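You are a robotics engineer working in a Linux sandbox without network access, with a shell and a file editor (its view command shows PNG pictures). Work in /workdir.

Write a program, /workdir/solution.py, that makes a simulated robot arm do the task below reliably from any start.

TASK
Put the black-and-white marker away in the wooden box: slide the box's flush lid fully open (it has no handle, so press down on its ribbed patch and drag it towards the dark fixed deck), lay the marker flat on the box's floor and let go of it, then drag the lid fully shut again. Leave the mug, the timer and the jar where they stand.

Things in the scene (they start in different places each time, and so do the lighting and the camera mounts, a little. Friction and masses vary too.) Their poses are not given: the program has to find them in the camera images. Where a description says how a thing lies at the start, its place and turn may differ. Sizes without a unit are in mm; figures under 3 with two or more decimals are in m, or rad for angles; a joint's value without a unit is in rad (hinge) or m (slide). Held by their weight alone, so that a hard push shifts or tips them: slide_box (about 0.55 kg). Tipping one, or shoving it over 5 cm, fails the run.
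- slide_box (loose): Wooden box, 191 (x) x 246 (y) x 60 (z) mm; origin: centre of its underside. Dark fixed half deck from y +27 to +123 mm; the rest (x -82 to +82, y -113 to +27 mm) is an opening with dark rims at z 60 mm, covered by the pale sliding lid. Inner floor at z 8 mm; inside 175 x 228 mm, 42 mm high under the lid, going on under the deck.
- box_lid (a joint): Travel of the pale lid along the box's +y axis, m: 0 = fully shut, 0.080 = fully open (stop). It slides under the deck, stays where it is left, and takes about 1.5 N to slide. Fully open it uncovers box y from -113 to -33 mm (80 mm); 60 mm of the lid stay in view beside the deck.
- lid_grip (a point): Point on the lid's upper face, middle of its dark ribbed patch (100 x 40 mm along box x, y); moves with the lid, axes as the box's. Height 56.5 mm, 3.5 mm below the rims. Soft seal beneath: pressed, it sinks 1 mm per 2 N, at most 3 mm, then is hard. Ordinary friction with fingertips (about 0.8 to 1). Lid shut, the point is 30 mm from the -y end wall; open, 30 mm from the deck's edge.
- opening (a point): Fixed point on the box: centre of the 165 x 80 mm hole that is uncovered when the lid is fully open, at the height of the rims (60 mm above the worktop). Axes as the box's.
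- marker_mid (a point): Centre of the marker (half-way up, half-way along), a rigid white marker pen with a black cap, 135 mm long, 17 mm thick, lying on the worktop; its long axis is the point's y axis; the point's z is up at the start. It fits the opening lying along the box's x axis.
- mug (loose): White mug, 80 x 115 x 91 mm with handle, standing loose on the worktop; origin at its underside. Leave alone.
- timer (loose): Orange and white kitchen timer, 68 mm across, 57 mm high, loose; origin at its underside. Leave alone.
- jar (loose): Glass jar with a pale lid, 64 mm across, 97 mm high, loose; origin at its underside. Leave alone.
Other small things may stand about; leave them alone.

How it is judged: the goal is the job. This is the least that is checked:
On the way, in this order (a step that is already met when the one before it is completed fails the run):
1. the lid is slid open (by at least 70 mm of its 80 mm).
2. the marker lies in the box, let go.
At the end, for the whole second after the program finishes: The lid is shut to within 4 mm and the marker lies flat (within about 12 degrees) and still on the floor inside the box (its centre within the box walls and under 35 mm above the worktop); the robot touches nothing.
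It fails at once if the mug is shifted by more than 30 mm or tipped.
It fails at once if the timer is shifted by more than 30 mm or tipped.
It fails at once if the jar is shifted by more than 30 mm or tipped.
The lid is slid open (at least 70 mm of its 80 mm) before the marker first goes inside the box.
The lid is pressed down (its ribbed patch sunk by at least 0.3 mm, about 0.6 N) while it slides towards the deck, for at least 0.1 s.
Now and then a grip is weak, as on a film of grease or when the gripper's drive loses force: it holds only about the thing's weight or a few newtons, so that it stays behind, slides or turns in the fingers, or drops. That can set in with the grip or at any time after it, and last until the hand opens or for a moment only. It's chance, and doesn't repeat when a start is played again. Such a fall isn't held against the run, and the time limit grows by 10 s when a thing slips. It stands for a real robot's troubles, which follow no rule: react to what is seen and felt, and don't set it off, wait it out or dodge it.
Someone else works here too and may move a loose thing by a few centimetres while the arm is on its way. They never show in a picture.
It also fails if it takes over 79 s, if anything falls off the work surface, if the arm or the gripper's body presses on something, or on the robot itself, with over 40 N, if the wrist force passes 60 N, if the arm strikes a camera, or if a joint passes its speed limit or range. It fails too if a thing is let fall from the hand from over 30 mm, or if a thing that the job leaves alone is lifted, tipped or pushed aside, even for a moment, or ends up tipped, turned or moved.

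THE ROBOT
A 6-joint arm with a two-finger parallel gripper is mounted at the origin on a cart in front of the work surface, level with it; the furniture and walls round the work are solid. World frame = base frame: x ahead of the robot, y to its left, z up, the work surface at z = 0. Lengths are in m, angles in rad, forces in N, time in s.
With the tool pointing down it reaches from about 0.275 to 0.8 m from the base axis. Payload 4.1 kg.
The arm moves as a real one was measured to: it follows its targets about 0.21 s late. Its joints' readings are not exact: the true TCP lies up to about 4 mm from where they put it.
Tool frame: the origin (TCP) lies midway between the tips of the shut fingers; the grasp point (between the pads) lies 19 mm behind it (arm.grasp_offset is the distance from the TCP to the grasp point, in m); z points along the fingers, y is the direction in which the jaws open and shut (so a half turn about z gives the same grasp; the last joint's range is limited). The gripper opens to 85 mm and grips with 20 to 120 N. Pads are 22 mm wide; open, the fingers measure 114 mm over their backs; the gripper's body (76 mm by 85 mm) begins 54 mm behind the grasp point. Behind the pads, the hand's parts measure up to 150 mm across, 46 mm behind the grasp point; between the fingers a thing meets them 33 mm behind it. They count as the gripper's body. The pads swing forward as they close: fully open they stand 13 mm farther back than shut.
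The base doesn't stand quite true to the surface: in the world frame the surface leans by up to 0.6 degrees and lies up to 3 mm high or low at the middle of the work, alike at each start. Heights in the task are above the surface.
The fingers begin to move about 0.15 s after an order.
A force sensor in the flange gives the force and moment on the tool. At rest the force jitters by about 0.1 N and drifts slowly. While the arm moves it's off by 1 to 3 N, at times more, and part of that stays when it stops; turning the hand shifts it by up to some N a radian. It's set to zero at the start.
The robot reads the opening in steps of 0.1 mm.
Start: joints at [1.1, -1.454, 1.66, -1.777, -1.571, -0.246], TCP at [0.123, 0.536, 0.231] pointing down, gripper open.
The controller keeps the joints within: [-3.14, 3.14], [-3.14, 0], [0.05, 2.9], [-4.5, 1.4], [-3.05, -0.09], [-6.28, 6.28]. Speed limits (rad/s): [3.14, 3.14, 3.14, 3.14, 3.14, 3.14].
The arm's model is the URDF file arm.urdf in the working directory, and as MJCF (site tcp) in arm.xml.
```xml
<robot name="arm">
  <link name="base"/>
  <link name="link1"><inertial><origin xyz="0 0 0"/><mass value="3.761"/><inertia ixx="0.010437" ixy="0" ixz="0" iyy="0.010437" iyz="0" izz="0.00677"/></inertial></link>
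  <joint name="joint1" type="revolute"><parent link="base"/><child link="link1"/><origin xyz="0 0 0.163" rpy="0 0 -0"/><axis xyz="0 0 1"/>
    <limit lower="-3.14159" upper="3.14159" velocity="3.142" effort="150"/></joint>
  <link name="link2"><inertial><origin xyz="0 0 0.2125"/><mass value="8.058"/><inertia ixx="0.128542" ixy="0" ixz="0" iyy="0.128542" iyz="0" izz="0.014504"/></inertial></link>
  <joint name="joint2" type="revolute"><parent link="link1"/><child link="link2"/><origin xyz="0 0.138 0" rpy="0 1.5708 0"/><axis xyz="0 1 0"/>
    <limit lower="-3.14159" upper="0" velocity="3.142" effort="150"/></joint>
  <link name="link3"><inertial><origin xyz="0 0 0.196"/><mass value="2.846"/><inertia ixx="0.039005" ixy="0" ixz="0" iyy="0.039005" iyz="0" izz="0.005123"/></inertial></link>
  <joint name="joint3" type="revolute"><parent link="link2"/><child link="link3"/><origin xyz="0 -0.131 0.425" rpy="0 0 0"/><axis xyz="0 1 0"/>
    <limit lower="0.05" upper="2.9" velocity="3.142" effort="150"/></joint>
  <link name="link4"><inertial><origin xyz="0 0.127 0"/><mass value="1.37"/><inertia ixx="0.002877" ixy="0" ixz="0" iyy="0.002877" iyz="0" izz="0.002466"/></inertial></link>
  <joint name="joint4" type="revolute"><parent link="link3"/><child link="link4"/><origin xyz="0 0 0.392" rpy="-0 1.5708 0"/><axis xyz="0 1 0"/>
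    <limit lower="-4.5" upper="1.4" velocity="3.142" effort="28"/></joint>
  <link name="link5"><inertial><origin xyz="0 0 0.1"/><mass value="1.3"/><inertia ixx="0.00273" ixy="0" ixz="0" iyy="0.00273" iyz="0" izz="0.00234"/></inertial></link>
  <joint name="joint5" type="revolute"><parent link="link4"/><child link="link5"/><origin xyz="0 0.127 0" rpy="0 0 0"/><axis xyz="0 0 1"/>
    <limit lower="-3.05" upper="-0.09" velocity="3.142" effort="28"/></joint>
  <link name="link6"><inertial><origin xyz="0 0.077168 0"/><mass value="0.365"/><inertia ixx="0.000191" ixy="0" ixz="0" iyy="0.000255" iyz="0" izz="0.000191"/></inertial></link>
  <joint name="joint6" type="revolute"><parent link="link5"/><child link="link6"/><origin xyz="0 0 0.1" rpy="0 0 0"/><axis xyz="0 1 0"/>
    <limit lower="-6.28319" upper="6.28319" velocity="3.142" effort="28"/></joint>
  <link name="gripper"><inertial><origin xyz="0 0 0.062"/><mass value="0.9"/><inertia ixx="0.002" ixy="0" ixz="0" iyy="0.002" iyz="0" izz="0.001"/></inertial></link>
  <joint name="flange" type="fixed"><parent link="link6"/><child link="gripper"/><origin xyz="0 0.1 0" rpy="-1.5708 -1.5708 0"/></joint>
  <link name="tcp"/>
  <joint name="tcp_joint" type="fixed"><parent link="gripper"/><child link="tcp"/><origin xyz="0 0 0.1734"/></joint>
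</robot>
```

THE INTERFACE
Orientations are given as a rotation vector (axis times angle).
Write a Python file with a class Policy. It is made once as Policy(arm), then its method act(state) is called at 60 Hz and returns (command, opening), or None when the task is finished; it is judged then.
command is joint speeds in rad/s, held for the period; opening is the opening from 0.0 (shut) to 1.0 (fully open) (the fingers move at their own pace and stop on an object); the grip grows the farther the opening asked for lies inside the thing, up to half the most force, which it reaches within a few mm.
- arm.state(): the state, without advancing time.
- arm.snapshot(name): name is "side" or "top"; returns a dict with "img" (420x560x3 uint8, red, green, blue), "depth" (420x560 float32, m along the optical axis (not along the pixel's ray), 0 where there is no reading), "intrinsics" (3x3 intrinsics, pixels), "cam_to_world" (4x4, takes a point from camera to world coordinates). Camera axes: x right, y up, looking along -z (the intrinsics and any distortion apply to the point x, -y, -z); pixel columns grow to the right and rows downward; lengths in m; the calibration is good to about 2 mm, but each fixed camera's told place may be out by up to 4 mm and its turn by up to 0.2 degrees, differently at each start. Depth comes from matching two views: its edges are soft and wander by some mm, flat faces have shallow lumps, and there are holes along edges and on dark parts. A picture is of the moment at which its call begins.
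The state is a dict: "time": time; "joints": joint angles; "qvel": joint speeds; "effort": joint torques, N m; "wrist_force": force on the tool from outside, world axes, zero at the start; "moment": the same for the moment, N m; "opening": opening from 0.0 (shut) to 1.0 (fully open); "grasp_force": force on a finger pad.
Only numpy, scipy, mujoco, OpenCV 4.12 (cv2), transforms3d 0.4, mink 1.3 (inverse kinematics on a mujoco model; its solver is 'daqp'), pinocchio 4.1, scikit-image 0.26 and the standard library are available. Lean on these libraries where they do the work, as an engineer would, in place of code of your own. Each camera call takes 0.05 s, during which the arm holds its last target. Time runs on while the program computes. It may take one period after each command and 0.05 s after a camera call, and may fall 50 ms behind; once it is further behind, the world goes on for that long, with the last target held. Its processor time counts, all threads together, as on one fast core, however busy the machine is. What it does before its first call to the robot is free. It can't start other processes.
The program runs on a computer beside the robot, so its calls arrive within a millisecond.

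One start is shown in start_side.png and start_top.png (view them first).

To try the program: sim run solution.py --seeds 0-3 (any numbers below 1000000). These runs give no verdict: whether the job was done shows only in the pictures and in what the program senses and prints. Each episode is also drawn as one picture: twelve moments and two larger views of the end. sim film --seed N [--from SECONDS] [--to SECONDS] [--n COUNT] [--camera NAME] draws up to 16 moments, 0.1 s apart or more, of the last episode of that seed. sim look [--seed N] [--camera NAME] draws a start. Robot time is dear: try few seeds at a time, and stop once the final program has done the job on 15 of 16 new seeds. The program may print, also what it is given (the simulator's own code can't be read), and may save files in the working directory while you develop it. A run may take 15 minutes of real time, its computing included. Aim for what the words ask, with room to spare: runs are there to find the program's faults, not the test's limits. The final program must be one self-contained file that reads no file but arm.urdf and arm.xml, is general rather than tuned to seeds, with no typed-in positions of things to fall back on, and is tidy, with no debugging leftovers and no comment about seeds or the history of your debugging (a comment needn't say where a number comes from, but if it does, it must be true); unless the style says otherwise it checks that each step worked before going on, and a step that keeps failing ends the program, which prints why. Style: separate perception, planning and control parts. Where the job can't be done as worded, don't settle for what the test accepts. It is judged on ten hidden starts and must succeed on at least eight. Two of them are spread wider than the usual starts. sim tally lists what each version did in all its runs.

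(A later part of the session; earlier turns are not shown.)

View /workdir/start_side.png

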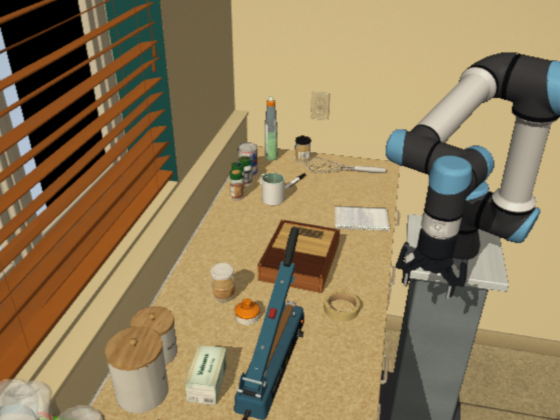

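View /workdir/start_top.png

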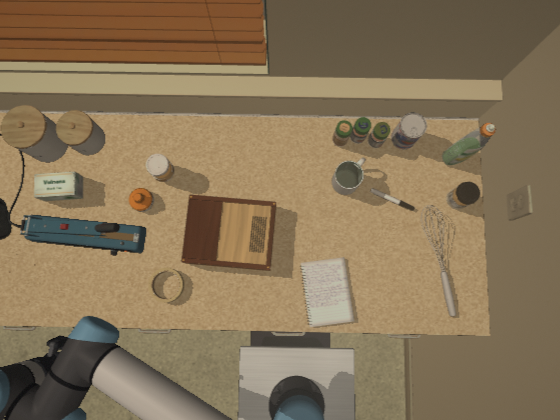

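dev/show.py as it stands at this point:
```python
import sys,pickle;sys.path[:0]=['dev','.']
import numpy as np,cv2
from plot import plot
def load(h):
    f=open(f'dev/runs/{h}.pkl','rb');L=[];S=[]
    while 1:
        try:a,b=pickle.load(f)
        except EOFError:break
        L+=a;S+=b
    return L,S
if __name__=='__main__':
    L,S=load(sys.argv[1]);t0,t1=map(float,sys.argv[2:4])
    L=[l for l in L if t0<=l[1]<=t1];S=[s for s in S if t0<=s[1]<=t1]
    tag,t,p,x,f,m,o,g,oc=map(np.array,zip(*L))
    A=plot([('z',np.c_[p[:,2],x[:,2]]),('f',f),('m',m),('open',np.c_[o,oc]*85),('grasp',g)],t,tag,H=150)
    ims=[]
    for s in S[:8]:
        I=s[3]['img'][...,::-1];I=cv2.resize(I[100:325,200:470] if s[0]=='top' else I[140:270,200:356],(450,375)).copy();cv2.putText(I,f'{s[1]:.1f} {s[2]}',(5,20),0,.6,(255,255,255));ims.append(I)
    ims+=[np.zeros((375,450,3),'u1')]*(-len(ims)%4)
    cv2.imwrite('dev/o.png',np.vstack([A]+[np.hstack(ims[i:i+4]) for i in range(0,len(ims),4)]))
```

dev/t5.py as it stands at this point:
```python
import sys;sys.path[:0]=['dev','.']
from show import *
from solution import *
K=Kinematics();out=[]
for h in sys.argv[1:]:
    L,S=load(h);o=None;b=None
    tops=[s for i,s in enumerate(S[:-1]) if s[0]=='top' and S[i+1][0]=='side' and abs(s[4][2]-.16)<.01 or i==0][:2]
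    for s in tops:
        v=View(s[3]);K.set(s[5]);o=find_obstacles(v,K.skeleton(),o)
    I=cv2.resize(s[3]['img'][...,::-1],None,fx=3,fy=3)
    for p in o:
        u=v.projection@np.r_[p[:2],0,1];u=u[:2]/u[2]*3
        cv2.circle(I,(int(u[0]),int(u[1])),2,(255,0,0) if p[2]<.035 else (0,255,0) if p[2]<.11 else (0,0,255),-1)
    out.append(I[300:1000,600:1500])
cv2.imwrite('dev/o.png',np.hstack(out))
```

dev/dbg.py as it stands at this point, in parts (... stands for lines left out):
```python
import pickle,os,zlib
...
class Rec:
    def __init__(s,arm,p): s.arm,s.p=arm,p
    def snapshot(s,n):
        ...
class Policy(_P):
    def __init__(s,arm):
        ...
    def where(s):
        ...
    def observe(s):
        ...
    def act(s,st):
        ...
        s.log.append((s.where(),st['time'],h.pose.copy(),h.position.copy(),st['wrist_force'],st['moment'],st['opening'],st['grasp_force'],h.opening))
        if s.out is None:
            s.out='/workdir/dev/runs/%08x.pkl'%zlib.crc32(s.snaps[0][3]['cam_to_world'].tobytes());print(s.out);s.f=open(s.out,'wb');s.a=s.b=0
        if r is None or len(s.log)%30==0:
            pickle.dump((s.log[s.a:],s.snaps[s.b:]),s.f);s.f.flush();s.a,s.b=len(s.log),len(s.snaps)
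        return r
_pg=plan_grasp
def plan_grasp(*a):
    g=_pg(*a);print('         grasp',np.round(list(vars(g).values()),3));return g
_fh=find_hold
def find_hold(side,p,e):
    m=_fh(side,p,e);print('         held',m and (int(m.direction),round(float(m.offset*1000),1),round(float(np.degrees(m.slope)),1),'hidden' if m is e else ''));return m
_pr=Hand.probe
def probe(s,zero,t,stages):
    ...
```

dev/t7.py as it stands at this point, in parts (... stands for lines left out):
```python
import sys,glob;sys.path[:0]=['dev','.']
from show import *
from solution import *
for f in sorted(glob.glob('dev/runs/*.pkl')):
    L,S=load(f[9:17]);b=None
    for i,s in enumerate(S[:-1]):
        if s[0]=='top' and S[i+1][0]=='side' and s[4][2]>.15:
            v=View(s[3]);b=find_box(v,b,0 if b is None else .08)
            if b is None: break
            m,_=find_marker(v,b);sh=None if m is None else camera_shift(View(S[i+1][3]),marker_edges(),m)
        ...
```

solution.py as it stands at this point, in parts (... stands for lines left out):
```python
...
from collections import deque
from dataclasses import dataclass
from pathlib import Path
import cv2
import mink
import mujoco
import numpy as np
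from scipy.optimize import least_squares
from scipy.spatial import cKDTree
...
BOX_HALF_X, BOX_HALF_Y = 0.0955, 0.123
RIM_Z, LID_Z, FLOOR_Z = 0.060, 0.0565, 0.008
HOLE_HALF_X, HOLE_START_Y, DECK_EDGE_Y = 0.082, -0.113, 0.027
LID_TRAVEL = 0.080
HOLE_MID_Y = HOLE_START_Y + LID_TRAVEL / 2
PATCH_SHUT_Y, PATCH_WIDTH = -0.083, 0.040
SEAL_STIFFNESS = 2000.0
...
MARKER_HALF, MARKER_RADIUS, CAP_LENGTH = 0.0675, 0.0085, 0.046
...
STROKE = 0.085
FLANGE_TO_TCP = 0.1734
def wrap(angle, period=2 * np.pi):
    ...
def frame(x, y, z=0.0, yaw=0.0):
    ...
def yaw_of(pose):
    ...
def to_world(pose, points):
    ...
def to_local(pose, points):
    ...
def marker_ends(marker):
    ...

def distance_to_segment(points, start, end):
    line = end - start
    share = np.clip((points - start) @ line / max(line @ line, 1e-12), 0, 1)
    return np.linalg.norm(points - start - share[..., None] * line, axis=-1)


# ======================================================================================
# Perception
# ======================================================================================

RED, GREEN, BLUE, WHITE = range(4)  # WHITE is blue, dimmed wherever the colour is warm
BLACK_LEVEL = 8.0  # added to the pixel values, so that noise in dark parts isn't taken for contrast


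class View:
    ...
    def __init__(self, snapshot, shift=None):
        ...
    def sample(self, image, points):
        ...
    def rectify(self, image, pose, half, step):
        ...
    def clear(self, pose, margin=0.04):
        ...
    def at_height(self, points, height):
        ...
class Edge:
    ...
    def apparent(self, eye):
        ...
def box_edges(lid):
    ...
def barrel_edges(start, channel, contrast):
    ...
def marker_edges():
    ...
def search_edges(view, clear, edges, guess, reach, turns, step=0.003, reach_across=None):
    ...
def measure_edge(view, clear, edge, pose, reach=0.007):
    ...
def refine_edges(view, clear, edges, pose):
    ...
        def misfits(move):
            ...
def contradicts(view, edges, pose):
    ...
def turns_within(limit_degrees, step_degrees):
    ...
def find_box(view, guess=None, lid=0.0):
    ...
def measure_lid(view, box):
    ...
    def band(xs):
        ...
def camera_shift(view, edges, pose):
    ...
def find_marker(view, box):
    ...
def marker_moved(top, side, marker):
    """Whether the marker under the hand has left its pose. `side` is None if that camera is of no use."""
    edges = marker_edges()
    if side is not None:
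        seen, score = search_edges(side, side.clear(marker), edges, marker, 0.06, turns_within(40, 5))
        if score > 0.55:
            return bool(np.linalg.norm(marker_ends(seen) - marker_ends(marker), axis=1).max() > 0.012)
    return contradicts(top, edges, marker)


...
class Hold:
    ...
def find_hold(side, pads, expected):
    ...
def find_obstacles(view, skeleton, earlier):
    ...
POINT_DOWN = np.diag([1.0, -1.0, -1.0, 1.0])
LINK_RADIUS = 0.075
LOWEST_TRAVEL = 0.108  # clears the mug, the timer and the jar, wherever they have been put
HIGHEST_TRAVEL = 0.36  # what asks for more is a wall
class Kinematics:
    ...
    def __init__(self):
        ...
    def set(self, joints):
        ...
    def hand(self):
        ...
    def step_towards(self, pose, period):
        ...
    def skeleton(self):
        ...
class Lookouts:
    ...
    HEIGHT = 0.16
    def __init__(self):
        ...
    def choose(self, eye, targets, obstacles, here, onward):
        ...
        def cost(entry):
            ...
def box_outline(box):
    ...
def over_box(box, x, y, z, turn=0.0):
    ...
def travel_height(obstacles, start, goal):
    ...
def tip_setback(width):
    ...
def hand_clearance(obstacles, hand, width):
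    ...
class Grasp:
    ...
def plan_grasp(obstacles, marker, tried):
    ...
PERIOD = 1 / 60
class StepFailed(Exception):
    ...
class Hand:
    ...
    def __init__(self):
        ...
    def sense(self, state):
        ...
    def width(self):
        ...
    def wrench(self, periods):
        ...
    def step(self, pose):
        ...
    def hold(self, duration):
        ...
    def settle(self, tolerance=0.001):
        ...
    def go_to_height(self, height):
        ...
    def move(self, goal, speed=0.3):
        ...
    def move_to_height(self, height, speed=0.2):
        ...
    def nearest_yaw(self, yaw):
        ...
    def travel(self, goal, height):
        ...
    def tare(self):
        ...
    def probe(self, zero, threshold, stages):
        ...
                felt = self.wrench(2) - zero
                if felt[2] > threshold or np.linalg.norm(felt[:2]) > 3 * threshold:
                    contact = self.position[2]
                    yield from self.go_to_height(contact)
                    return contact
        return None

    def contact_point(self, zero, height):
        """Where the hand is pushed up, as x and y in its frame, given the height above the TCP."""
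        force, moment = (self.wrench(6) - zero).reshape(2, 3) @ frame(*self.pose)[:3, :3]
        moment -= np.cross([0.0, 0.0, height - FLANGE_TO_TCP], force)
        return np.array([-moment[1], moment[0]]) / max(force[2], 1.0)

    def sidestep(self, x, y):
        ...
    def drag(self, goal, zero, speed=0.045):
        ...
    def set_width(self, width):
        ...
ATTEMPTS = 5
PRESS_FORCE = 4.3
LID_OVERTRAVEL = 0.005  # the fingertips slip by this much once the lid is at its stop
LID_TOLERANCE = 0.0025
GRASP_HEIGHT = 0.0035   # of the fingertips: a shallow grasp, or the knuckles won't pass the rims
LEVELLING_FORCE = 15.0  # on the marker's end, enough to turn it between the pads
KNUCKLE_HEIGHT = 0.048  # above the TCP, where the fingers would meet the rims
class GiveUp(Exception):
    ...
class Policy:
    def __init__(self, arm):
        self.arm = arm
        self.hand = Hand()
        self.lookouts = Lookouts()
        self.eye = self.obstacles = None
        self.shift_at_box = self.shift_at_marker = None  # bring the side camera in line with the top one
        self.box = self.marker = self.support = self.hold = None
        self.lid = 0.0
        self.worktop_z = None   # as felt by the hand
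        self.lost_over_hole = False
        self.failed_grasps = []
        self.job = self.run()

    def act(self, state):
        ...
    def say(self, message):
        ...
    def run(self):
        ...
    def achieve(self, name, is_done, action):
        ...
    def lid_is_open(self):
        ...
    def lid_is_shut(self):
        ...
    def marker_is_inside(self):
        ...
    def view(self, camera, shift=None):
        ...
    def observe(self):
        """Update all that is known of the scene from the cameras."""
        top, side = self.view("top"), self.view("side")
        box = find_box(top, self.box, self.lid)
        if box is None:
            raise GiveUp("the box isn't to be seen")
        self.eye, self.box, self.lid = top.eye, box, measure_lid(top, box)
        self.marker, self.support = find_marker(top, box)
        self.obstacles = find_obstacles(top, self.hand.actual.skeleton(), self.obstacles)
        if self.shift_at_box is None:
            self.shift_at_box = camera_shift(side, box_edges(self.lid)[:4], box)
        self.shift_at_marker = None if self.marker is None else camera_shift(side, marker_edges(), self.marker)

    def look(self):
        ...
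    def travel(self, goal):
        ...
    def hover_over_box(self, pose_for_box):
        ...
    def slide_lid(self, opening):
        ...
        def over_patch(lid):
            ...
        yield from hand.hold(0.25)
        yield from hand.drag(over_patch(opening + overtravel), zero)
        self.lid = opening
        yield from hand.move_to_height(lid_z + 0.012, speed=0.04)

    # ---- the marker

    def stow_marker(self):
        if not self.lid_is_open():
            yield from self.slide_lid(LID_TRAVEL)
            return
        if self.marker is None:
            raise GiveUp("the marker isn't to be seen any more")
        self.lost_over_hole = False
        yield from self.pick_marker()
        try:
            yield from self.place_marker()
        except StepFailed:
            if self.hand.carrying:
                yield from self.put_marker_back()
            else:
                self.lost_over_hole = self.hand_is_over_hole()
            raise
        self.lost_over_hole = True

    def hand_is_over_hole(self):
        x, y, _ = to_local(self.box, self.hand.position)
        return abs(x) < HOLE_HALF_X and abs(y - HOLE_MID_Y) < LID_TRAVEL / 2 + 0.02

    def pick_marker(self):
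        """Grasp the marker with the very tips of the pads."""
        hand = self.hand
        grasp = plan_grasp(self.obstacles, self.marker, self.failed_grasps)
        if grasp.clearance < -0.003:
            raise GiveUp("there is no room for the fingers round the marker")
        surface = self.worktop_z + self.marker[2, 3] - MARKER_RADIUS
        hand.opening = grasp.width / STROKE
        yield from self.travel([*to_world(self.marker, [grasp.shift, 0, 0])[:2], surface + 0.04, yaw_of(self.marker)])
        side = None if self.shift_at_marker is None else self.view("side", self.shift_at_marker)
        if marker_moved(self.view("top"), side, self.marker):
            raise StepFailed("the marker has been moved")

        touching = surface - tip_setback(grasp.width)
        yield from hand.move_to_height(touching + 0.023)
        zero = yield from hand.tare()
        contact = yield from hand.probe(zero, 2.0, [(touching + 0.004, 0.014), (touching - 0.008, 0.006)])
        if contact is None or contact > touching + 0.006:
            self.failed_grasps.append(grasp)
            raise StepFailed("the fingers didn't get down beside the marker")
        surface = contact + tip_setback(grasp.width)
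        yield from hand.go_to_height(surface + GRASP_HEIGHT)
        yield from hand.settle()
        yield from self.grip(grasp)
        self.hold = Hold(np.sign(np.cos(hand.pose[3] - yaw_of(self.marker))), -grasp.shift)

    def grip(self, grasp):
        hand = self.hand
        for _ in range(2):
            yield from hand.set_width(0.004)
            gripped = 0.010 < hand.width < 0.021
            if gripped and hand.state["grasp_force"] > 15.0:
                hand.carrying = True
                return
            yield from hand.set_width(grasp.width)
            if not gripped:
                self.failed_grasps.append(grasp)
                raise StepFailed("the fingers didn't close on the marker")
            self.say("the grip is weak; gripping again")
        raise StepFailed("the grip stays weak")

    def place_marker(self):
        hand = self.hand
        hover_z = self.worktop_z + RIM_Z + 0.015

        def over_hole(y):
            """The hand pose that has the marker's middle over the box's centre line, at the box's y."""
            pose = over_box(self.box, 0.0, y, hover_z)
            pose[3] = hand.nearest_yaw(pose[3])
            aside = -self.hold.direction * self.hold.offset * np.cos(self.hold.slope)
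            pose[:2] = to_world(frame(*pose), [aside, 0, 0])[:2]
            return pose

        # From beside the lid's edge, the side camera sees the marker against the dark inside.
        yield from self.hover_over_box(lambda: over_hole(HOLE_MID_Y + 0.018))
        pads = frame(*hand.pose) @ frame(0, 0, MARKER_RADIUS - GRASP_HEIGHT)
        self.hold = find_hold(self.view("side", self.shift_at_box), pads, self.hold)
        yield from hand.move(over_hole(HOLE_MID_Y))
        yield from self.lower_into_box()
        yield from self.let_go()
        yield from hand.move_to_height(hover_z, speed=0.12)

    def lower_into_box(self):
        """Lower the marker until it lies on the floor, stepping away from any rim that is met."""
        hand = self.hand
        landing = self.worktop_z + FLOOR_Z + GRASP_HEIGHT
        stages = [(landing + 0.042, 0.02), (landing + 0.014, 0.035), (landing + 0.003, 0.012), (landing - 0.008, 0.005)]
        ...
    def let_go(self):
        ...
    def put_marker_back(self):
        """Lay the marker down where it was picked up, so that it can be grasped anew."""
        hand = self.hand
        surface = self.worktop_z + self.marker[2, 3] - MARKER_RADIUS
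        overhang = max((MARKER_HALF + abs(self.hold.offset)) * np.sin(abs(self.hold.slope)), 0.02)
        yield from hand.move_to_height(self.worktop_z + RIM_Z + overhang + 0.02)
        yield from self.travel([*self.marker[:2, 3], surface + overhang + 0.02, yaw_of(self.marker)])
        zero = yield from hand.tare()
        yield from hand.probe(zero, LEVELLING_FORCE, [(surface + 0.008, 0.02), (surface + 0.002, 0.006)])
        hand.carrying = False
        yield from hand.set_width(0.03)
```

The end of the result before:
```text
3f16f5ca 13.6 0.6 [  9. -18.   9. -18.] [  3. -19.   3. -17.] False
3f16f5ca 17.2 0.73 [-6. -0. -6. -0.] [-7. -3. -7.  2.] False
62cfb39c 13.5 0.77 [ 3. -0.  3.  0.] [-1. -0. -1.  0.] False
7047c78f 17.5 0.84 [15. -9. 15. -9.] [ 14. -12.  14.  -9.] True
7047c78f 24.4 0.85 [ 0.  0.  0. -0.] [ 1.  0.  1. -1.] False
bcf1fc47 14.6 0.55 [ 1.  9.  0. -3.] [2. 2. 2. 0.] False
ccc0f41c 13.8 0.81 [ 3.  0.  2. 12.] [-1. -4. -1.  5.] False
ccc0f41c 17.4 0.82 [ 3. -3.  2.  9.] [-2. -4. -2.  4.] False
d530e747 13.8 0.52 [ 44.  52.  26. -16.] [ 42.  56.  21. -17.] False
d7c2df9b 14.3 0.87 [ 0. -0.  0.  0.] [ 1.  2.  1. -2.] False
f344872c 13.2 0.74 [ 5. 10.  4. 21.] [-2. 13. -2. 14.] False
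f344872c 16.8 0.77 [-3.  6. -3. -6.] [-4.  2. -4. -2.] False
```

```bash
cd /workdir; python - <<'E'
exec(open('dev/ed.py').read())
cut("        seen, score = search_edges(side, side.clear(marker)","    return contradicts(top",'''        clear = side.clear(marker)
        seen, score = search_edges(side, clear, edges, marker, 0.06, turns_within(40, 5))
        if score > 0.57:
            along, across, _ = to_local(marker, marker_ends(refine_edges(side, clear, edges, seen))).T
            return bool(abs(along.mean()) > 0.012 or abs(across.mean()) > 0.008 or np.abs(across).max() > 0.016)
''')
rep('''        if marker_moved(self.view("top"), side, self.marker):
''','''        false_alarm = self.doubted is not None and np.linalg.norm(self.doubted - self.marker[:3, 3]) < 0.004
        if not false_alarm and marker_moved(self.view("top"), side, self.marker):
            self.doubted = self.marker[:3, 3]
''')
rep('''        self.lost_over_hole = False
        self.failed''','''        self.doubted = None     # where the marker last seemed to have been moved from
        self.lost_over_hole = False
        self.failed''')
rep('"the marker has been moved"','"the marker seems to have been moved"')
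save()
E
sim run dev/dbg.py --seeds 12-19 | grep -v -E "contact z 5[45]|drawn|: done$"
```

```text
seed 12: ran (37.75 s, 1.9 s of it while the program computed)
  peaks (forces smoothed over 0.04 s; joint_speed as a share of its limit): {'wrist_N': 9.76, 'joint_speed': 0.69}
  printed:
      0.0 s:    box [660.5, 160.9, -11.3] lid 4.0 marker [469.6, -302.6, 69.1] worktop hand [0.12 0.54 0.23] shift [-2.1  1.4  0. ]
    /workdir/dev/runs/092b99d5.pkl
     11.0 s:    box [660.5, 160.8, -11.3] lid 80.0 marker [469.6, -302.6, 69.1] worktop hand [ 0.46 -0.04  0.16]
             grasp [0.    0.052 0.083]
             contact z -4.5 end -11.8 F [0.8 2.1 6.7] at [23. 64.] [28. 75.]
             held (1, 3.8, 2.6, '')
             contact z 11.8 end 3.2 F [-2.  -0.7  5.6] at [-42.  25.] [-55.  17.]
     27.0 s:    box [660.5, 160.9, -11.3] lid 80.0 marker [642.0, 69.8, -10.5] floor hand [ 0.58 -0.05  0.16] inbox [ -0. -93. -44.]
     35.8 s:    box [660.5, 160.9, -11.3] lid 0.0 marker None None hand [ 0.58 -0.05  0.16]
     35.8 s: done: the marker is in the box and the lid is shut
seed 13: ran (44.78 s, 2.81 s of it while the program computed)
  peaks (forces smoothed over 0.04 s; joint_speed as a share of its limit): {'wrist_N': 10.14, 'joint_speed': 0.53}; upsets: ['marker was moved 32 mm at 11.7 s']
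  printed:
      0.0 s:    box [486.7, 168.9, -8.3] lid 1.5 marker [509.7, -242.8, 84.9] worktop hand [0.12 0.54 0.23] shift [5.3 3.7 0. ]
    /workdir/dev/runs/ddc694fc.pkl
     10.8 s:    box [486.7, 168.9, -8.3] lid 80.5 marker [509.7, -242.8, 84.9] worktop hand [ 0.33 -0.06  0.16]
             grasp [0.    0.052 0.049]
     13.0 s: lay the marker in the box: the marker seems to have been moved
     14.7 s:    box [486.7, 168.9, -8.3] lid 80.5 marker [492.2, -269.5, 84.5] worktop hand [ 0.44 -0.37  0.16]
     14.7 s: lay the marker in the box: not done yet
             grasp [0.    0.052 0.078]
     16.6 s: lay the marker in the box: the marker seems to have been moved
     18.4 s:    box [486.7, 168.9, -8.3] lid 80.5 marker [492.1, -269.6, 84.6] worktop hand [ 0.47 -0.4   0.16]
     18.4 s: lay the marker in the box: not done yet
             grasp [0.    0.052 0.078]
             contact z -4.5 end -11.2 F [1.6 1.8 6.9] at [21. 52.] [32. 66.]
             held (1, -2.4, -0.4, '')
             contact z 12.4 end 3.7 F [2.1 0.9 6.2] at [ 25. -28.] [ 39. -18.]
     34.1 s:    box [486.7, 168.9, -8.3] lid 80.5 marker [475.4, 85.1, 176.5] floor hand [0.29 0.17 0.16] inbox [  1. -85. -44.]
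     43.0 s:    box [486.8, 169.0, -8.3] lid 0.0 marker None None hand [0.29 0.17 0.16]
     43.0 s: done: the marker is in the box and the lid is shut
seed 14: ran (37.59 s, 2.09 s of it while the program computed)
  peaks (forces smoothed over 0.04 s; joint_speed as a share of its limit): {'wrist_N': 10.16, 'joint_speed': 0.57}
  printed:
      0.0 s:    box [508.4, 129.7, 12.5] lid 2.5 marker [549.2, -162.1, -151.5] worktop hand [0.12 0.54 0.23] shift [-5.4  5.4  0. ]
    /workdir/dev/runs/2383bb46.pkl
     11.4 s:    box [508.5, 129.7, 12.5] lid 80.0 marker [548.8, -162.2, -152.4] worktop hand [ 0.56 -0.26  0.16]
             grasp [0.036 0.052 0.014]
             contact z -4.2 end -11.6 F [-1.2  2.1  7. ] at [-30.  48.] [-35.  59.]
             held (-1, -36.0, -0.6, '')
             contact z 12.0 end 3.4 F [-2.1  0.3  6.3] at [-6. 20.] [-26.  21.]
     27.0 s:    box [508.5, 129.8, 12.5] lid 80.0 marker [522.5, 62.7, -170.9] floor hand [ 0.53 -0.09  0.16] inbox [ -1. -69. -44.]
             contact z 56.0 end 46.4 F [-0.4  0.7  2.4] at [12. 31.] [ 8. 40.]
     35.8 s:    box [508.4, 129.7, 12.5] lid 0.0 marker None None hand [ 0.53 -0.09  0.16]
     35.8 s: done: the marker is in the box and the lid is shut
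seed 15: ran (38.13 s, 2.16 s of it while the program computed)
  peaks (forces smoothed over 0.04 s; joint_speed as a share of its limit): {'wrist_N': 12.53, 'joint_speed': 0.66}
  printed:
      0.0 s:    box [530.8, 51.0, 16.4] lid 0.5 marker [426.3, -278.6, -11.1] worktop hand [0.12 0.54 0.23] shift [3.8 0.1 0. ]
    /workdir/dev/runs/ee27a8c2.pkl
     11.9 s:    box [530.8, 51.1, 16.4] lid 80.0 marker [426.4, -278.6, -11.0] worktop hand [ 0.44 -0.37  0.16]
             grasp [0.    0.052 0.098]
             contact z -4.4 end -12.0 F [ 3.3 -1.5  8.2] at [ 21. -52.] [ 44. -62.]
             held (-1, 1.0, 3.4, '')
             contact z 11.5 end 3.0 F [ 0.8 -0.6  4.8] at [30. 11.] [33.  3.]
     27.5 s:    box [530.7, 51.0, 16.4] lid 80.5 marker [551.7, -16.6, 17.9] floor hand [ 0.6  -0.16  0.16] inbox [  1. -71. -44.]
     36.3 s:    box [530.7, 51.0, 16.4] lid -0.5 marker None None hand [ 0.6  -0.16  0.16]
     36.3 s: done: the marker is in the box and the lid is shut
seed 16: ran (37.67 s, 1.83 s of it while the program computed)
  peaks (forces smoothed over 0.04 s; joint_speed as a share of its limit): {'wrist_N': 6.67, 'joint_speed': 0.71}; upsets: ['marker was moved 20 mm at 3.1 s']
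  printed:
      0.0 s:    box [626.7, 88.1, 9.2] lid 3.5 marker [590.6, -220.7, 85.1] worktop hand [0.12 0.54 0.23] shift [-4.9  3.7  0. ]
    /workdir/dev/runs/de563080.pkl
     11.5 s:    box [626.8, 88.1, 9.2] lid 79.5 marker [610.4, -224.2, 85.5] worktop hand [ 0.38 -0.18  0.16]
             grasp [-0.035  0.052  0.016]
             contact z -4.8 end -12.2 F [0.6 1.2 4.7] at [35. 59.] [35. 66.]
             held (1, 40.4, 4.1, '')
             contact z 11.8 end 2.7 F [-0.   2.2  3.7] at [ 5. 24.] [ 2. 54.]
     27.0 s:    box [626.9, 87.5, 9.3] lid 79.5 marker [639.7, 13.5, 11.4] floor hand [ 0.56 -0.15  0.16] inbox [  1. -75. -44.]
     35.9 s:    box [626.9, 87.4, 9.2] lid -0.5 marker None None hand [ 0.6  -0.16  0.16]
     35.9 s: done: the marker is in the box and the lid is shut
seed 17: ran (26.53 s, 1.9 s of it while the program computed)
  peaks (forces smoothed over 0.04 s; joint_speed as a share of its limit): {'wrist_N': 15.8, 'joint_speed': 0.36}
  printed:
      0.0 s:    box [603.1, -41.0, -4.6] lid 1.0 marker [545.9, -328.1, -84.8] worktop hand [0.12 0.54 0.23] shift [-3.5 12.8  0. ]
    /workdir/dev/runs/a7cfe75d.pkl
     11.9 s:    box [603.1, -41.0, -4.6] lid 80.0 marker [545.9, -328.2, -84.8] worktop hand [ 0.38 -0.32  0.16]
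             grasp [0.    0.052 0.048]
     13.8 s: lay the marker in the box: the marker seems to have been moved
     15.6 s:    box [603.1, -41.0, -4.6] lid 80.0 marker [545.9, -328.1, -84.8] worktop hand [ 0.38 -0.32  0.16]
     15.6 s: lay the marker in the box: not done yet
             grasp [0.    0.052 0.047]
             contact z -5.0 end -12.7 F [1.8 2.  5.9] at [34. 17.] [47. 37.]
     22.9 s: lay the marker in the box: the hand ran into something
     24.7 s:    box [603.1, -41.0, -4.6] lid 80.0 marker None None hand [ 0.38 -0.32  0.16]
     24.7 s: lay the marker in the box: not done yet
     24.7 s: giving up: the marker isn't to be seen any more
seed 18: ran (41.06 s, 1.99 s of it while the program computed)
  peaks (forces smoothed over 0.04 s; joint_speed as a share of its limit): {'wrist_N': 8.65, 'joint_speed': 0.74}; upsets: ['marker was moved 35 mm at 12.3 s']
  printed:
      0.0 s:    box [655.7, 72.2, -14.4] lid 1.5 marker [534.7, -263.2, 55.0] worktop hand [0.12 0.54 0.23] shift [ 0.2 -1.4  0. ]
    /workdir/dev/runs/a22ff9f2.pkl
     11.3 s:    box [655.8, 72.2, -14.4] lid 81.0 marker [534.7, -263.2, 54.9] worktop hand [ 0.37 -0.1   0.16]
             grasp [0.    0.052 0.03 ]
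     13.4 s: lay the marker in the box: the marker seems to have been moved
     15.2 s:    box [655.8, 72.2, -14.4] lid 81.0 marker [564.8, -246.8, 54.8] worktop hand [ 0.47 -0.4   0.16]
     15.2 s: lay the marker in the box: not done yet
             grasp [-0.035  0.052  0.027]
             contact z -4.7 end -12.1 F [-0.2  1.7  6.5] at [16. 85.] [12. 91.]
             held (1, 36.3, -0.6, '')
             contact z 11.6 end 2.9 F [-1.6  0.1  5.3] at [-57.   0.] [-65.   0.]
     30.4 s:    box [655.8, 72.2, -14.4] lid 81.0 marker [635.4, 7.0, -12.8] floor hand [ 0.56 -0.15  0.16] inbox [ -4. -68. -44.]
     39.2 s:    box [655.7, 72.2, -14.4] lid 0.5 marker None None hand [ 0.6  -0.16  0.16]
     39.2 s: done: the marker is in the box and the lid is shut
seed 19: ran (37.1 s, 1.92 s of it while the program computed)
  peaks (forces smoothed over 0.04 s; joint_speed as a share of its limit): {'wrist_N': 11.87, 'joint_speed': 0.75}
  printed:
      0.0 s:    box [602.3, 136.2, -15.1] lid 0.5 marker [461.1, -155.6, 54.7] worktop hand [0.12 0.54 0.23] shift [-5.5  4.6  0. ]
    /workdir/dev/runs/16c84d0e.pkl
     11.4 s:    box [602.4, 136.3, -15.1] lid 80.0 marker [461.2, -155.2, 55.3] worktop hand [ 0.58 -0.21  0.16]
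             grasp [0.    0.052 0.041]
             contact z -3.8 end -11.8 F [-0.3  2.2  7.9] at [ 5. 59.] [ 2. 72.]
             held (1, 0.3, -2.8, '')
             contact z 11.9 end 3.1 F [-1.8 -0.6  5.6] at [-40.  25.] [-49.  18.]
     26.5 s:    box [602.3, 136.2, -15.1] lid 80.0 marker [581.8, 73.6, -15.4] floor hand [ 0.57 -0.1   0.16] inbox [ -4. -66. -44.]
     35.3 s:    box [602.3, 136.2, -15.1] lid 0.0 marker None None hand [ 0.57 -0.1   0.16]
     35.3 s: done: the marker is in the box and the lid is shut
8 run
```

```bash
cd /workdir; python dev/show.py a7cfe75d 11 26; cp dev/o.png dev/o2.png; python dev/t5.py a22ff9f2 de563080; sim film --seed 17 --from 21 --to 25 --n 12 --camera top
```

View /workdir/dev/o2.png

View /workdir/dev/o.png

```text
picture: /workdir/pics/part_1_17.png
```

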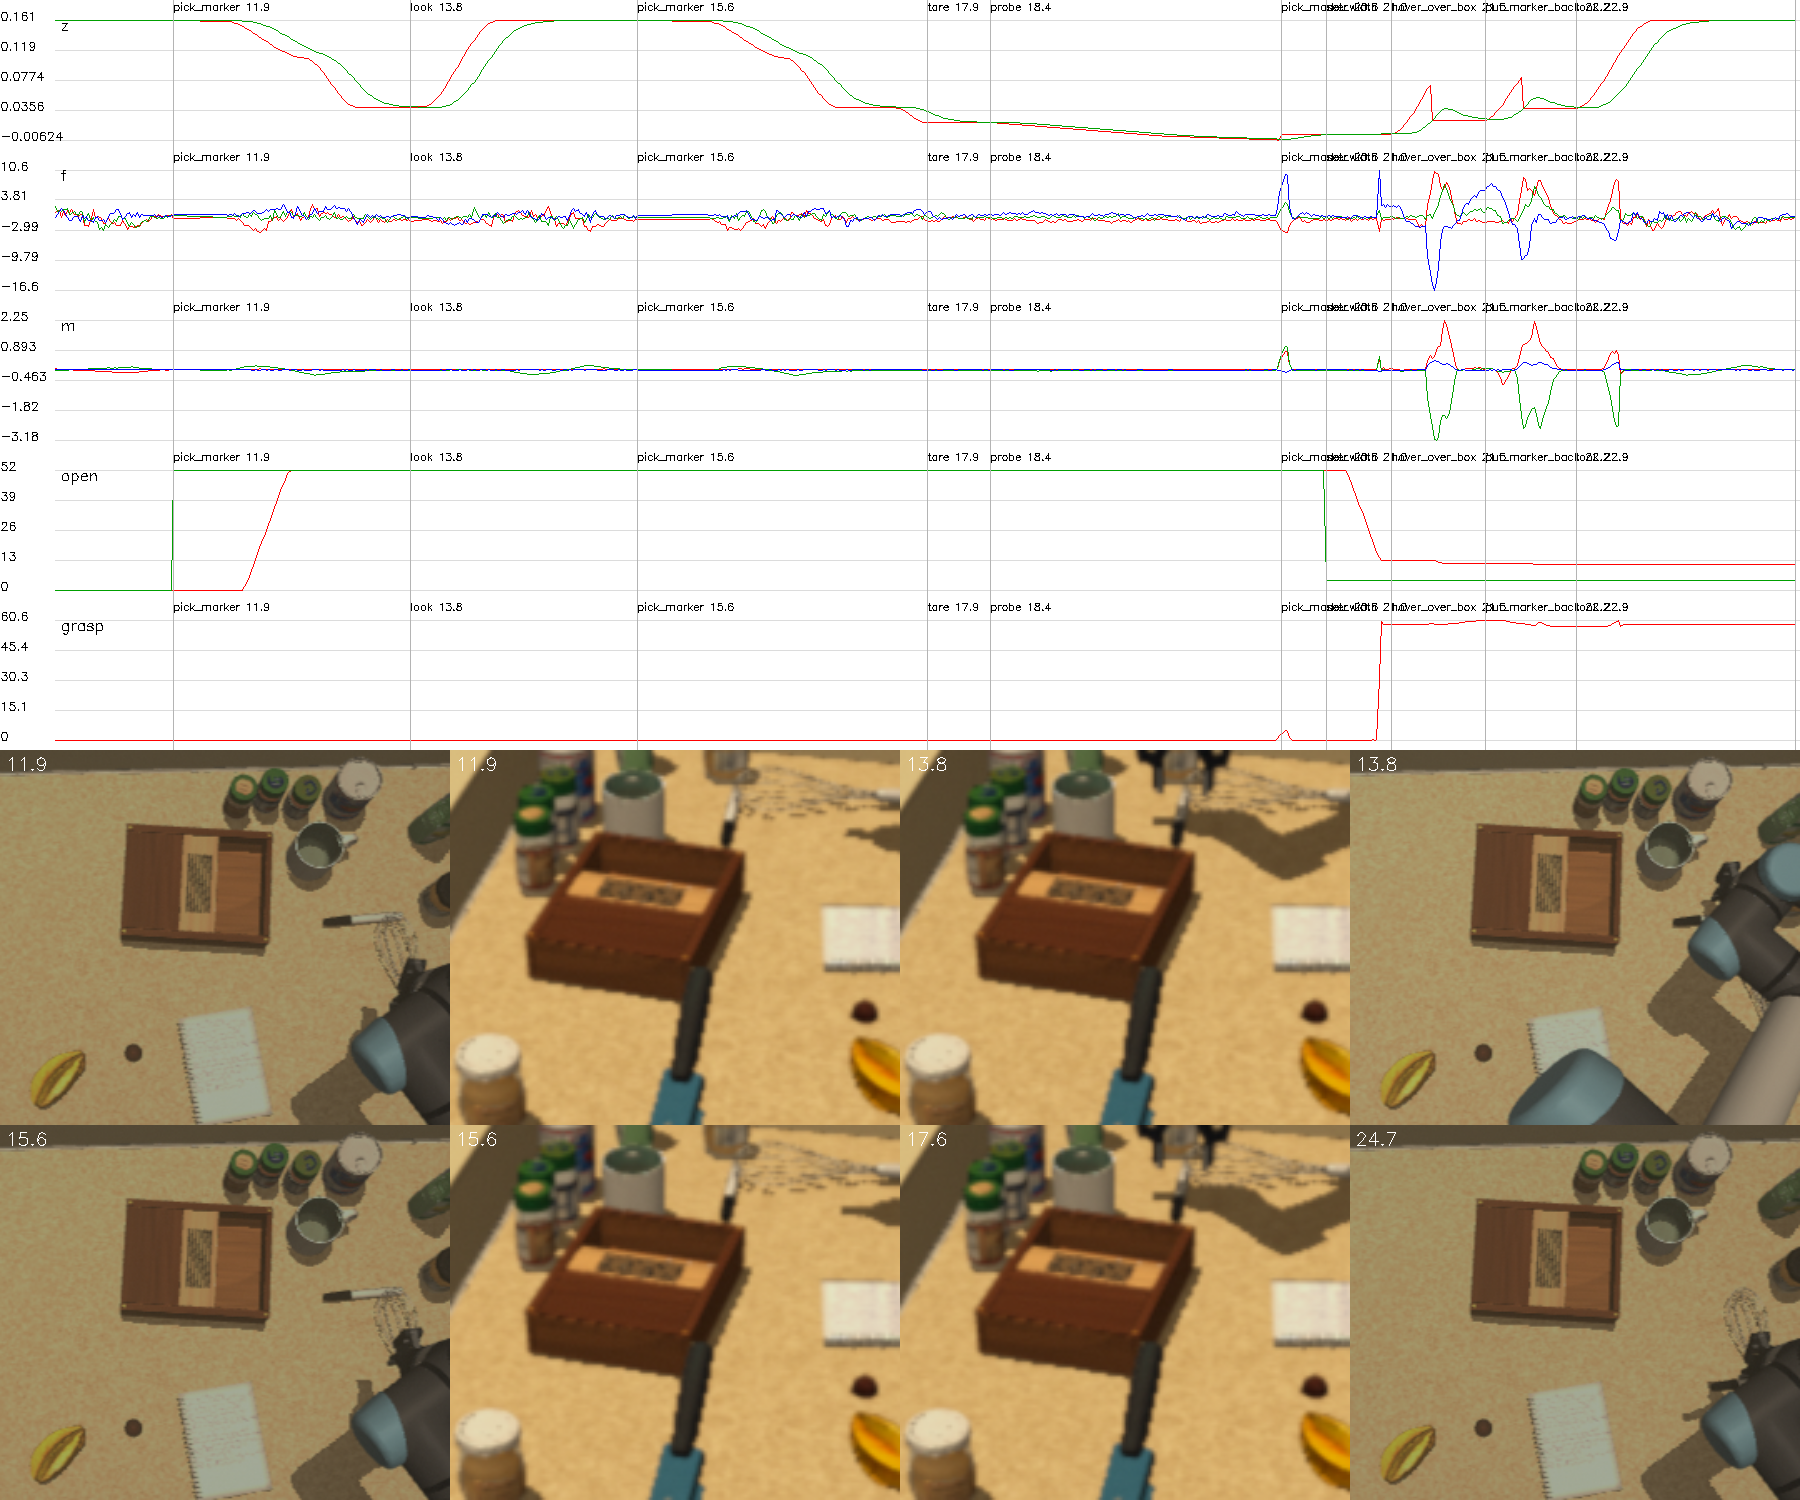

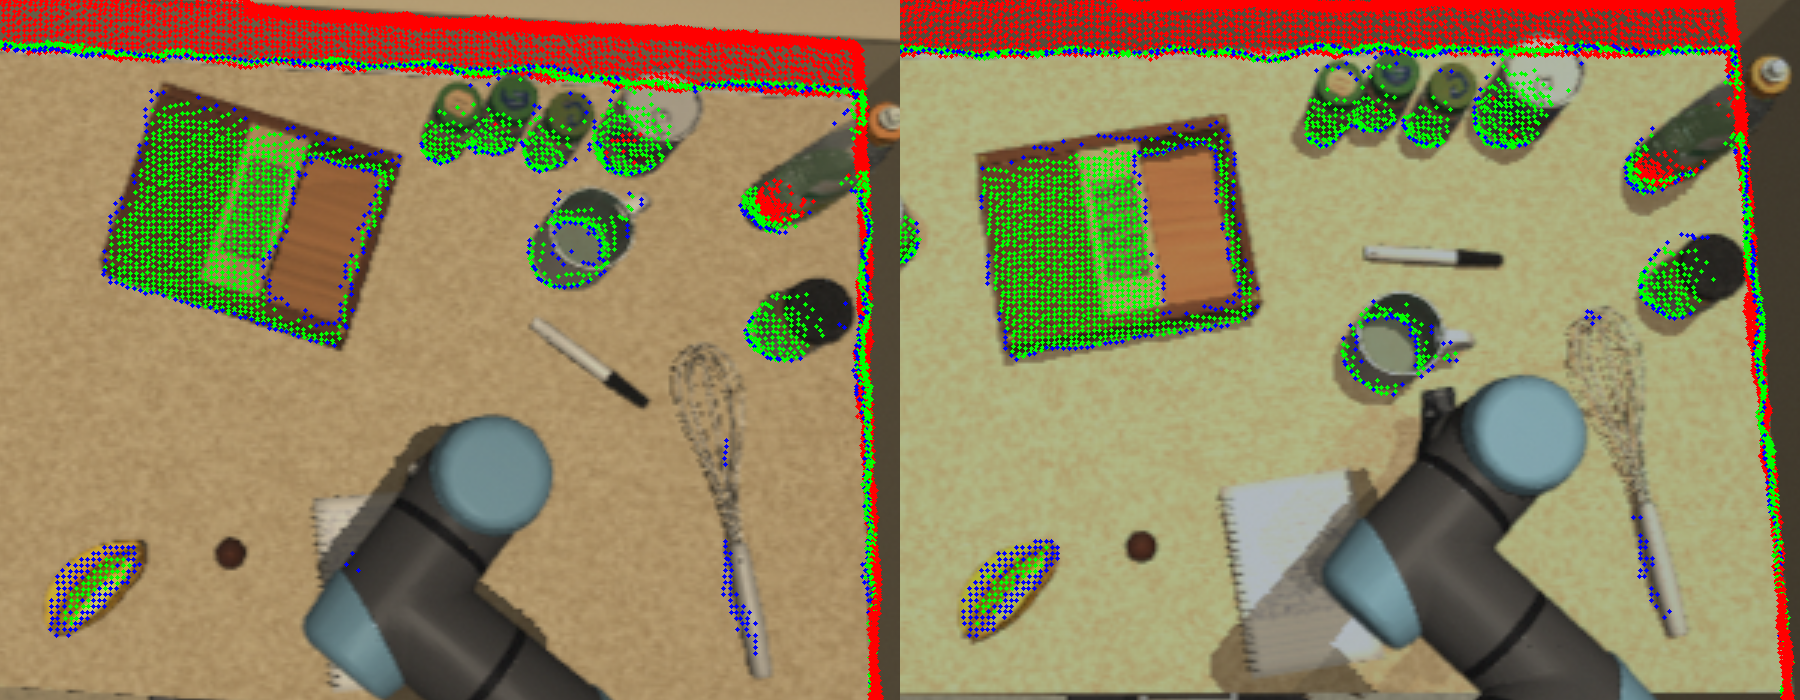

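```bash
cd /workdir; python - <<'E'
exec(open('dev/ed.py').read())
rep("abs(along.mean()) > 0.012","abs(along.mean()) > 0.018")
rep('''# ======================================================================================
# Planning''','''def find_wires(view, marker):
    """Points on wiry things round a marker on the worktop. Depth misses them, so go by fine dark lines."""
    height = 0.04
    lines = cv2.morphologyEx(view.log_image[..., GREEN].copy(), cv2.MORPH_BLACKHAT, np.ones((3, 3))) > 0.2
    lines &= view.valid & (view.points[..., 2] < 0.035)
    points = view.points[lines].astype(float)
    on_marker = distance_to_segment(view.at_height(points, marker[2, 3]), *marker_ends(marker)) < 0.015
    points = view.at_height(points[~on_marker], height / 2) * [1, 1, 2]
    points = points[np.linalg.norm(points[:, :2] - marker[:2, 3], axis=1) < 0.2]
    return points[cKDTree(points).query(points, k=[8])[0][:, 0] < 0.016]


# ======================================================================================
# Planning''')
cut("def plan_grasp","# =====",'''def surroundings(obstacles, marker):
    """The obstacles near the marker that rise above it, without the marker's own points."""
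    distance = distance_to_segment(obstacles, *marker_ends(marker))
    return obstacles[(distance > 0.018) & (distance < 0.2) & (obstacles[:, 2] > marker[2, 3] + 0.004)]


def grasp_pose(marker, shift):
    return frame(*to_world(marker, [shift, 0, 0]) - [0, 0, MARKER_RADIUS], yaw_of(marker))


def plan_grasp(obstacles, wires, marker, tried):
    """The grasp that is nearest the marker's middle and widest, of those that have room; or None."""
    best, best_merit = None, -np.inf
    for shift in (0.0, 0.012, -0.008, 0.024, -0.035, 0.036, 0.048):
        for width in (0.052, 0.042, 0.032):
            solid, wiry = (hand_clearance(points, grasp_pose(marker, shift), width) for points in (obstacles, wires))
            repeats = sum(abs(shift - grasp.shift) < 0.01 and width >= grasp.width for grasp in tried)
            merit = 10 * min(solid, 0.012) + 3 * min(wiry, 0.012) - abs(shift) + width - 0.03 * repeats
            if solid > 0.0 and merit > best_merit:
                best, best_merit = Grasp(shift, width, min(solid, wiry)), merit
    return best


def hemmed_end(wires, marker):
    """+1 if something may lie over the white end, -1 if over the cap, else 0."""
    cap, white = (np.sum(np.linalg.norm(wires[:, :2] - end[:2], axis=1) < 0.025) for end in marker_ends(marker))
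    return np.sign(white - cap) if max(cap, white) >= 4 else 0


def room_to_draw(obstacles, marker, shift, direction):
    """How far the grasped marker can be drawn along its axis, towards the white end (+1) or the cap (-1)."""
    room = 0.0
    for distance in np.arange(0.005, 0.041, 0.005):
        tip = to_world(marker, [direction * (MARKER_HALF + distance), 0, 0])
        if (np.any(np.linalg.norm(obstacles[:, :2] - tip[:2], axis=1) < 0.018)
                or hand_clearance(obstacles, grasp_pose(marker, shift + direction * distance), 0.017) < 0.006):
            break
        room = distance
    return room


''')
rep("        self.shift_at_marker = None if self.marker is None else camera_shift(side, marker_edges(), self.marker)\n",
'''        if self.marker is not None:
            self.shift_at_marker = camera_shift(side, marker_edges(), self.marker)
            self.wires = find_wires(top, self.marker)
''')
rep("self.eye = self.obstacles = None","self.eye = self.obstacles = self.wires = None")
rep('''Where the hand is pushed up, as''','''Where the hand is pushed up or down, as''')
rep("/ max(force[2], 1.0)","/ np.copysign(max(abs(force[2]), 1.0), force[2])")
rep('''    def contact_point(''','''    def lift(self, zero, height, speed):
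        """Go up to the height; returns False at once if something holds the hand down."""
        while self.pose[2] < height:
            yield from self.go_to_height(self.pose[2] + speed * PERIOD)
            if (self.wrench(2) - zero)[2] < -4.0:
                yield from self.go_to_height(self.position[2])
                return False
        return True

    def contact_point(''')
cut("    def stow_marker","    def hand_is_over_hole",'''    def stow_marker(self):
        if not self.hand.carrying:
            if not self.lid_is_open():
                yield from self.slide_lid(LID_TRAVEL)
                return
            if self.marker is None:
                raise StepFailed("the marker isn't to be seen")
            yield from self.pick_marker()
        try:
            yield from self.place_marker()
            self.lost_over_hole = True
        except StepFailed as reason:
            if self.hand.carrying:
                self.say(f"{reason}; putting the marker back")
                yield from self.put_marker_back()
            else:
                self.lost_over_hole = self.hand_is_over_hole()
                raise

''')
cut("    def pick_marker","    def grip(",'''    def pick_marker(self):
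        """Grasp the marker with the very tips of the pads, and lift it off."""
        hand, marker = self.hand, self.marker
        obstacles = surroundings(self.obstacles, marker)
        grasp = plan_grasp(obstacles, self.wires, marker, self.failed_grasps)
        if grasp is None:
            raise GiveUp("there is no room for the fingers round the marker")
        self.picked_at = grasp_pose(marker, grasp.shift)
        self.picked_at[2, 3] += self.worktop_z
        x, y, surface = self.picked_at[:3, 3]
        tight = grasp.clearance < 0.010
        hand.opening = grasp.width / STROKE
        yield from self.travel([x, y, surface + (0.06 if tight else 0.04), yaw_of(marker)])
        self.check_marker_is_still_there()

        touching = surface - tip_setback(grasp.width)
        if not tight:
            yield from hand.move_to_height(touching + 0.023)
        zero = yield from hand.tare()
        on_worktop = self.support == "worktop"
        contact = yield from hand.probe(zero, 2.0, [(touching + 0.004, 0.014), (touching - 0.008 * on_worktop, 0.006)])
        if (contact is None and on_worktop) or (contact is not None and contact > touching + 0.006):
            self.failed_grasps.append(grasp)
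            raise StepFailed("the fingers didn't get down beside the marker")
        if contact is not None:
            surface = contact + tip_setback(grasp.width)
        yield from hand.go_to_height(surface + GRASP_HEIGHT)
        yield from hand.settle()
        yield from self.grip(grasp)
        self.lost_over_hole = False
        self.hold = Hold(np.sign(np.cos(hand.pose[3] - yaw_of(marker))), -grasp.shift)
        yield from self.lift_off(zero, obstacles, grasp.shift)

    def check_marker_is_still_there(self):
        if self.doubted is not None and np.linalg.norm(self.doubted - self.marker[:3, 3]) < 0.004:
            return  # a second look has already shown it here
        side = None if self.shift_at_marker is None else self.view("side", self.shift_at_marker)
        if marker_moved(self.view("top"), side, self.marker):
            self.doubted = self.marker[:3, 3]
            raise StepFailed("the marker seems to have been moved")

    def lift_off(self, zero, obstacles, shift):
        """Lift gently, after drawing the marker out from under anything seen or felt over an end."""
        hand, marker = self.hand, self.marker
        low, caught = hand.pose[2] + 0.002, hemmed_end(self.wires, marker)
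        for _ in range(3):
            if caught:
                self.say("drawing the marker out from under something")
                draw = frame(-caught * room_to_draw(obstacles, marker, shift, -caught), 0)
                way = (marker @ draw - marker)[:2, 3]
                marker = marker @ draw
                yield from hand.move_to_height(low)
                yield from hand.move([*(hand.pose[:2] + way), low, hand.pose[3]], speed=0.04)
            if (yield from hand.lift(zero, low + 0.028, 0.035)):
                return
            caught = np.sign(hand.contact_point(zero, MARKER_RADIUS)[0]) * self.hold.direction
        yield from hand.move_to_height(low)
        hand.carrying = False
        yield from hand.set_width(0.03)
        raise StepFailed("the marker is caught under something")

''')
rep('''        surface = self.worktop_z + self.marker[2, 3] - MARKER_RADIUS
        overhang''','''        x, y, surface = self.picked_at[:3, 3]
        overhang''')
rep("[*self.marker[:2, 3], surface + overhang + 0.02, yaw_of(self.marker)]","[x, y, surface + overhang + 0.02, yaw_of(self.picked_at)]")
rep("self.support = self.hold = None","self.support = self.hold = self.picked_at = None")
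save()
s=open('dev/dbg.py').read()
rep("np.round(list(vars(g).values()),3)","g and np.round(list(vars(g).values()),3)")
open('dev/dbg.py','w').write(s)
E
cat > dev/t8.py <<'E'
import sys,glob;sys.path[:0]=['dev','.']
from show import *
from solution import *
K=Kinematics();ims=[]
for f in sorted(glob.glob('dev/runs/*.pkl')):
    L,S=load(f[9:17])
    s=[s for i,s in enumerate(S[:-1]) if s[0]=='top' and S[i+1][0]=='side' and s[4][2]>.15][1]
    v=View(s[3]);b=find_box(v,find_box(View(S[0][3])),.08);m,_=find_marker(v,b);K.set(s[5]);o=find_obstacles(v,K.skeleton(),None);w=find_wires(v,m)
    so=surroundings(o,m);g=plan_grasp(so,w,m,[]);he=hemmed_end(w,m)
    print(f[9:17],len(w),np.round(list(vars(g).values()),3),he,room_to_draw(so,m,g.shift,-he) if he else '')
    I=v.rectify(s[3]['img'],m,150,.0012)[...,::-1].copy()
    for p in to_local(m,w):cv2.circle(I,(int(150+p[0]/.0012),int(150+p[1]/.0012)),1,(0,0,255),-1)
    for p in to_local(m,so):cv2.circle(I,(int(150+p[0]/.0012),int(150+p[1]/.0012)),1,(255,0,0) if p[2]<.058 else (0,255,0),-1)
    ims.append(I)
ims+=[ims[0]*0]*(-len(ims)%6)
cv2.imwrite('dev/o.png',np.vstack([np.hstack(ims[i:i+6]) for i in range(0,len(ims),6)]))
E
python dev/t8.py
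```

View /workdir/dev/o.png

```text
092b99d5 98 [0.    0.052 0.01 ] -1 0.04
16c84d0e 35 [0.    0.052 0.06 ] 0 
2383bb46 2 [0.024 0.052 0.014] 0 
3e9ad6f4 38 [0.    0.052 0.019] 0 
3f16f5ca 78 [0.    0.052 0.014] 0 
62cfb39c 44 [0.    0.052 0.063] 0 
7047c78f 99 [0.    0.052 0.047] 0 
a22ff9f2 157 [0.    0.052 0.03 ] 0 
a7cfe75d 36 [0.    0.052 0.021] 0 
bcf1fc47 28 [0.    0.052 0.058] 0 
ccc0f41c 60 [0.    0.052 0.1  ] 0 
d530e747 28 [0.    0.052 0.063] 0 
d7c2df9b 50 [-0.008  0.032  0.008] 0 
ddc694fc 98 [0.    0.052 0.049] 0 
de563080 63 [-0.035  0.052  0.016] 0 
ee27a8c2 14 [0.    0.052 0.038] 0 
f344872c 185 [0.    0.052 0.052] 0
```

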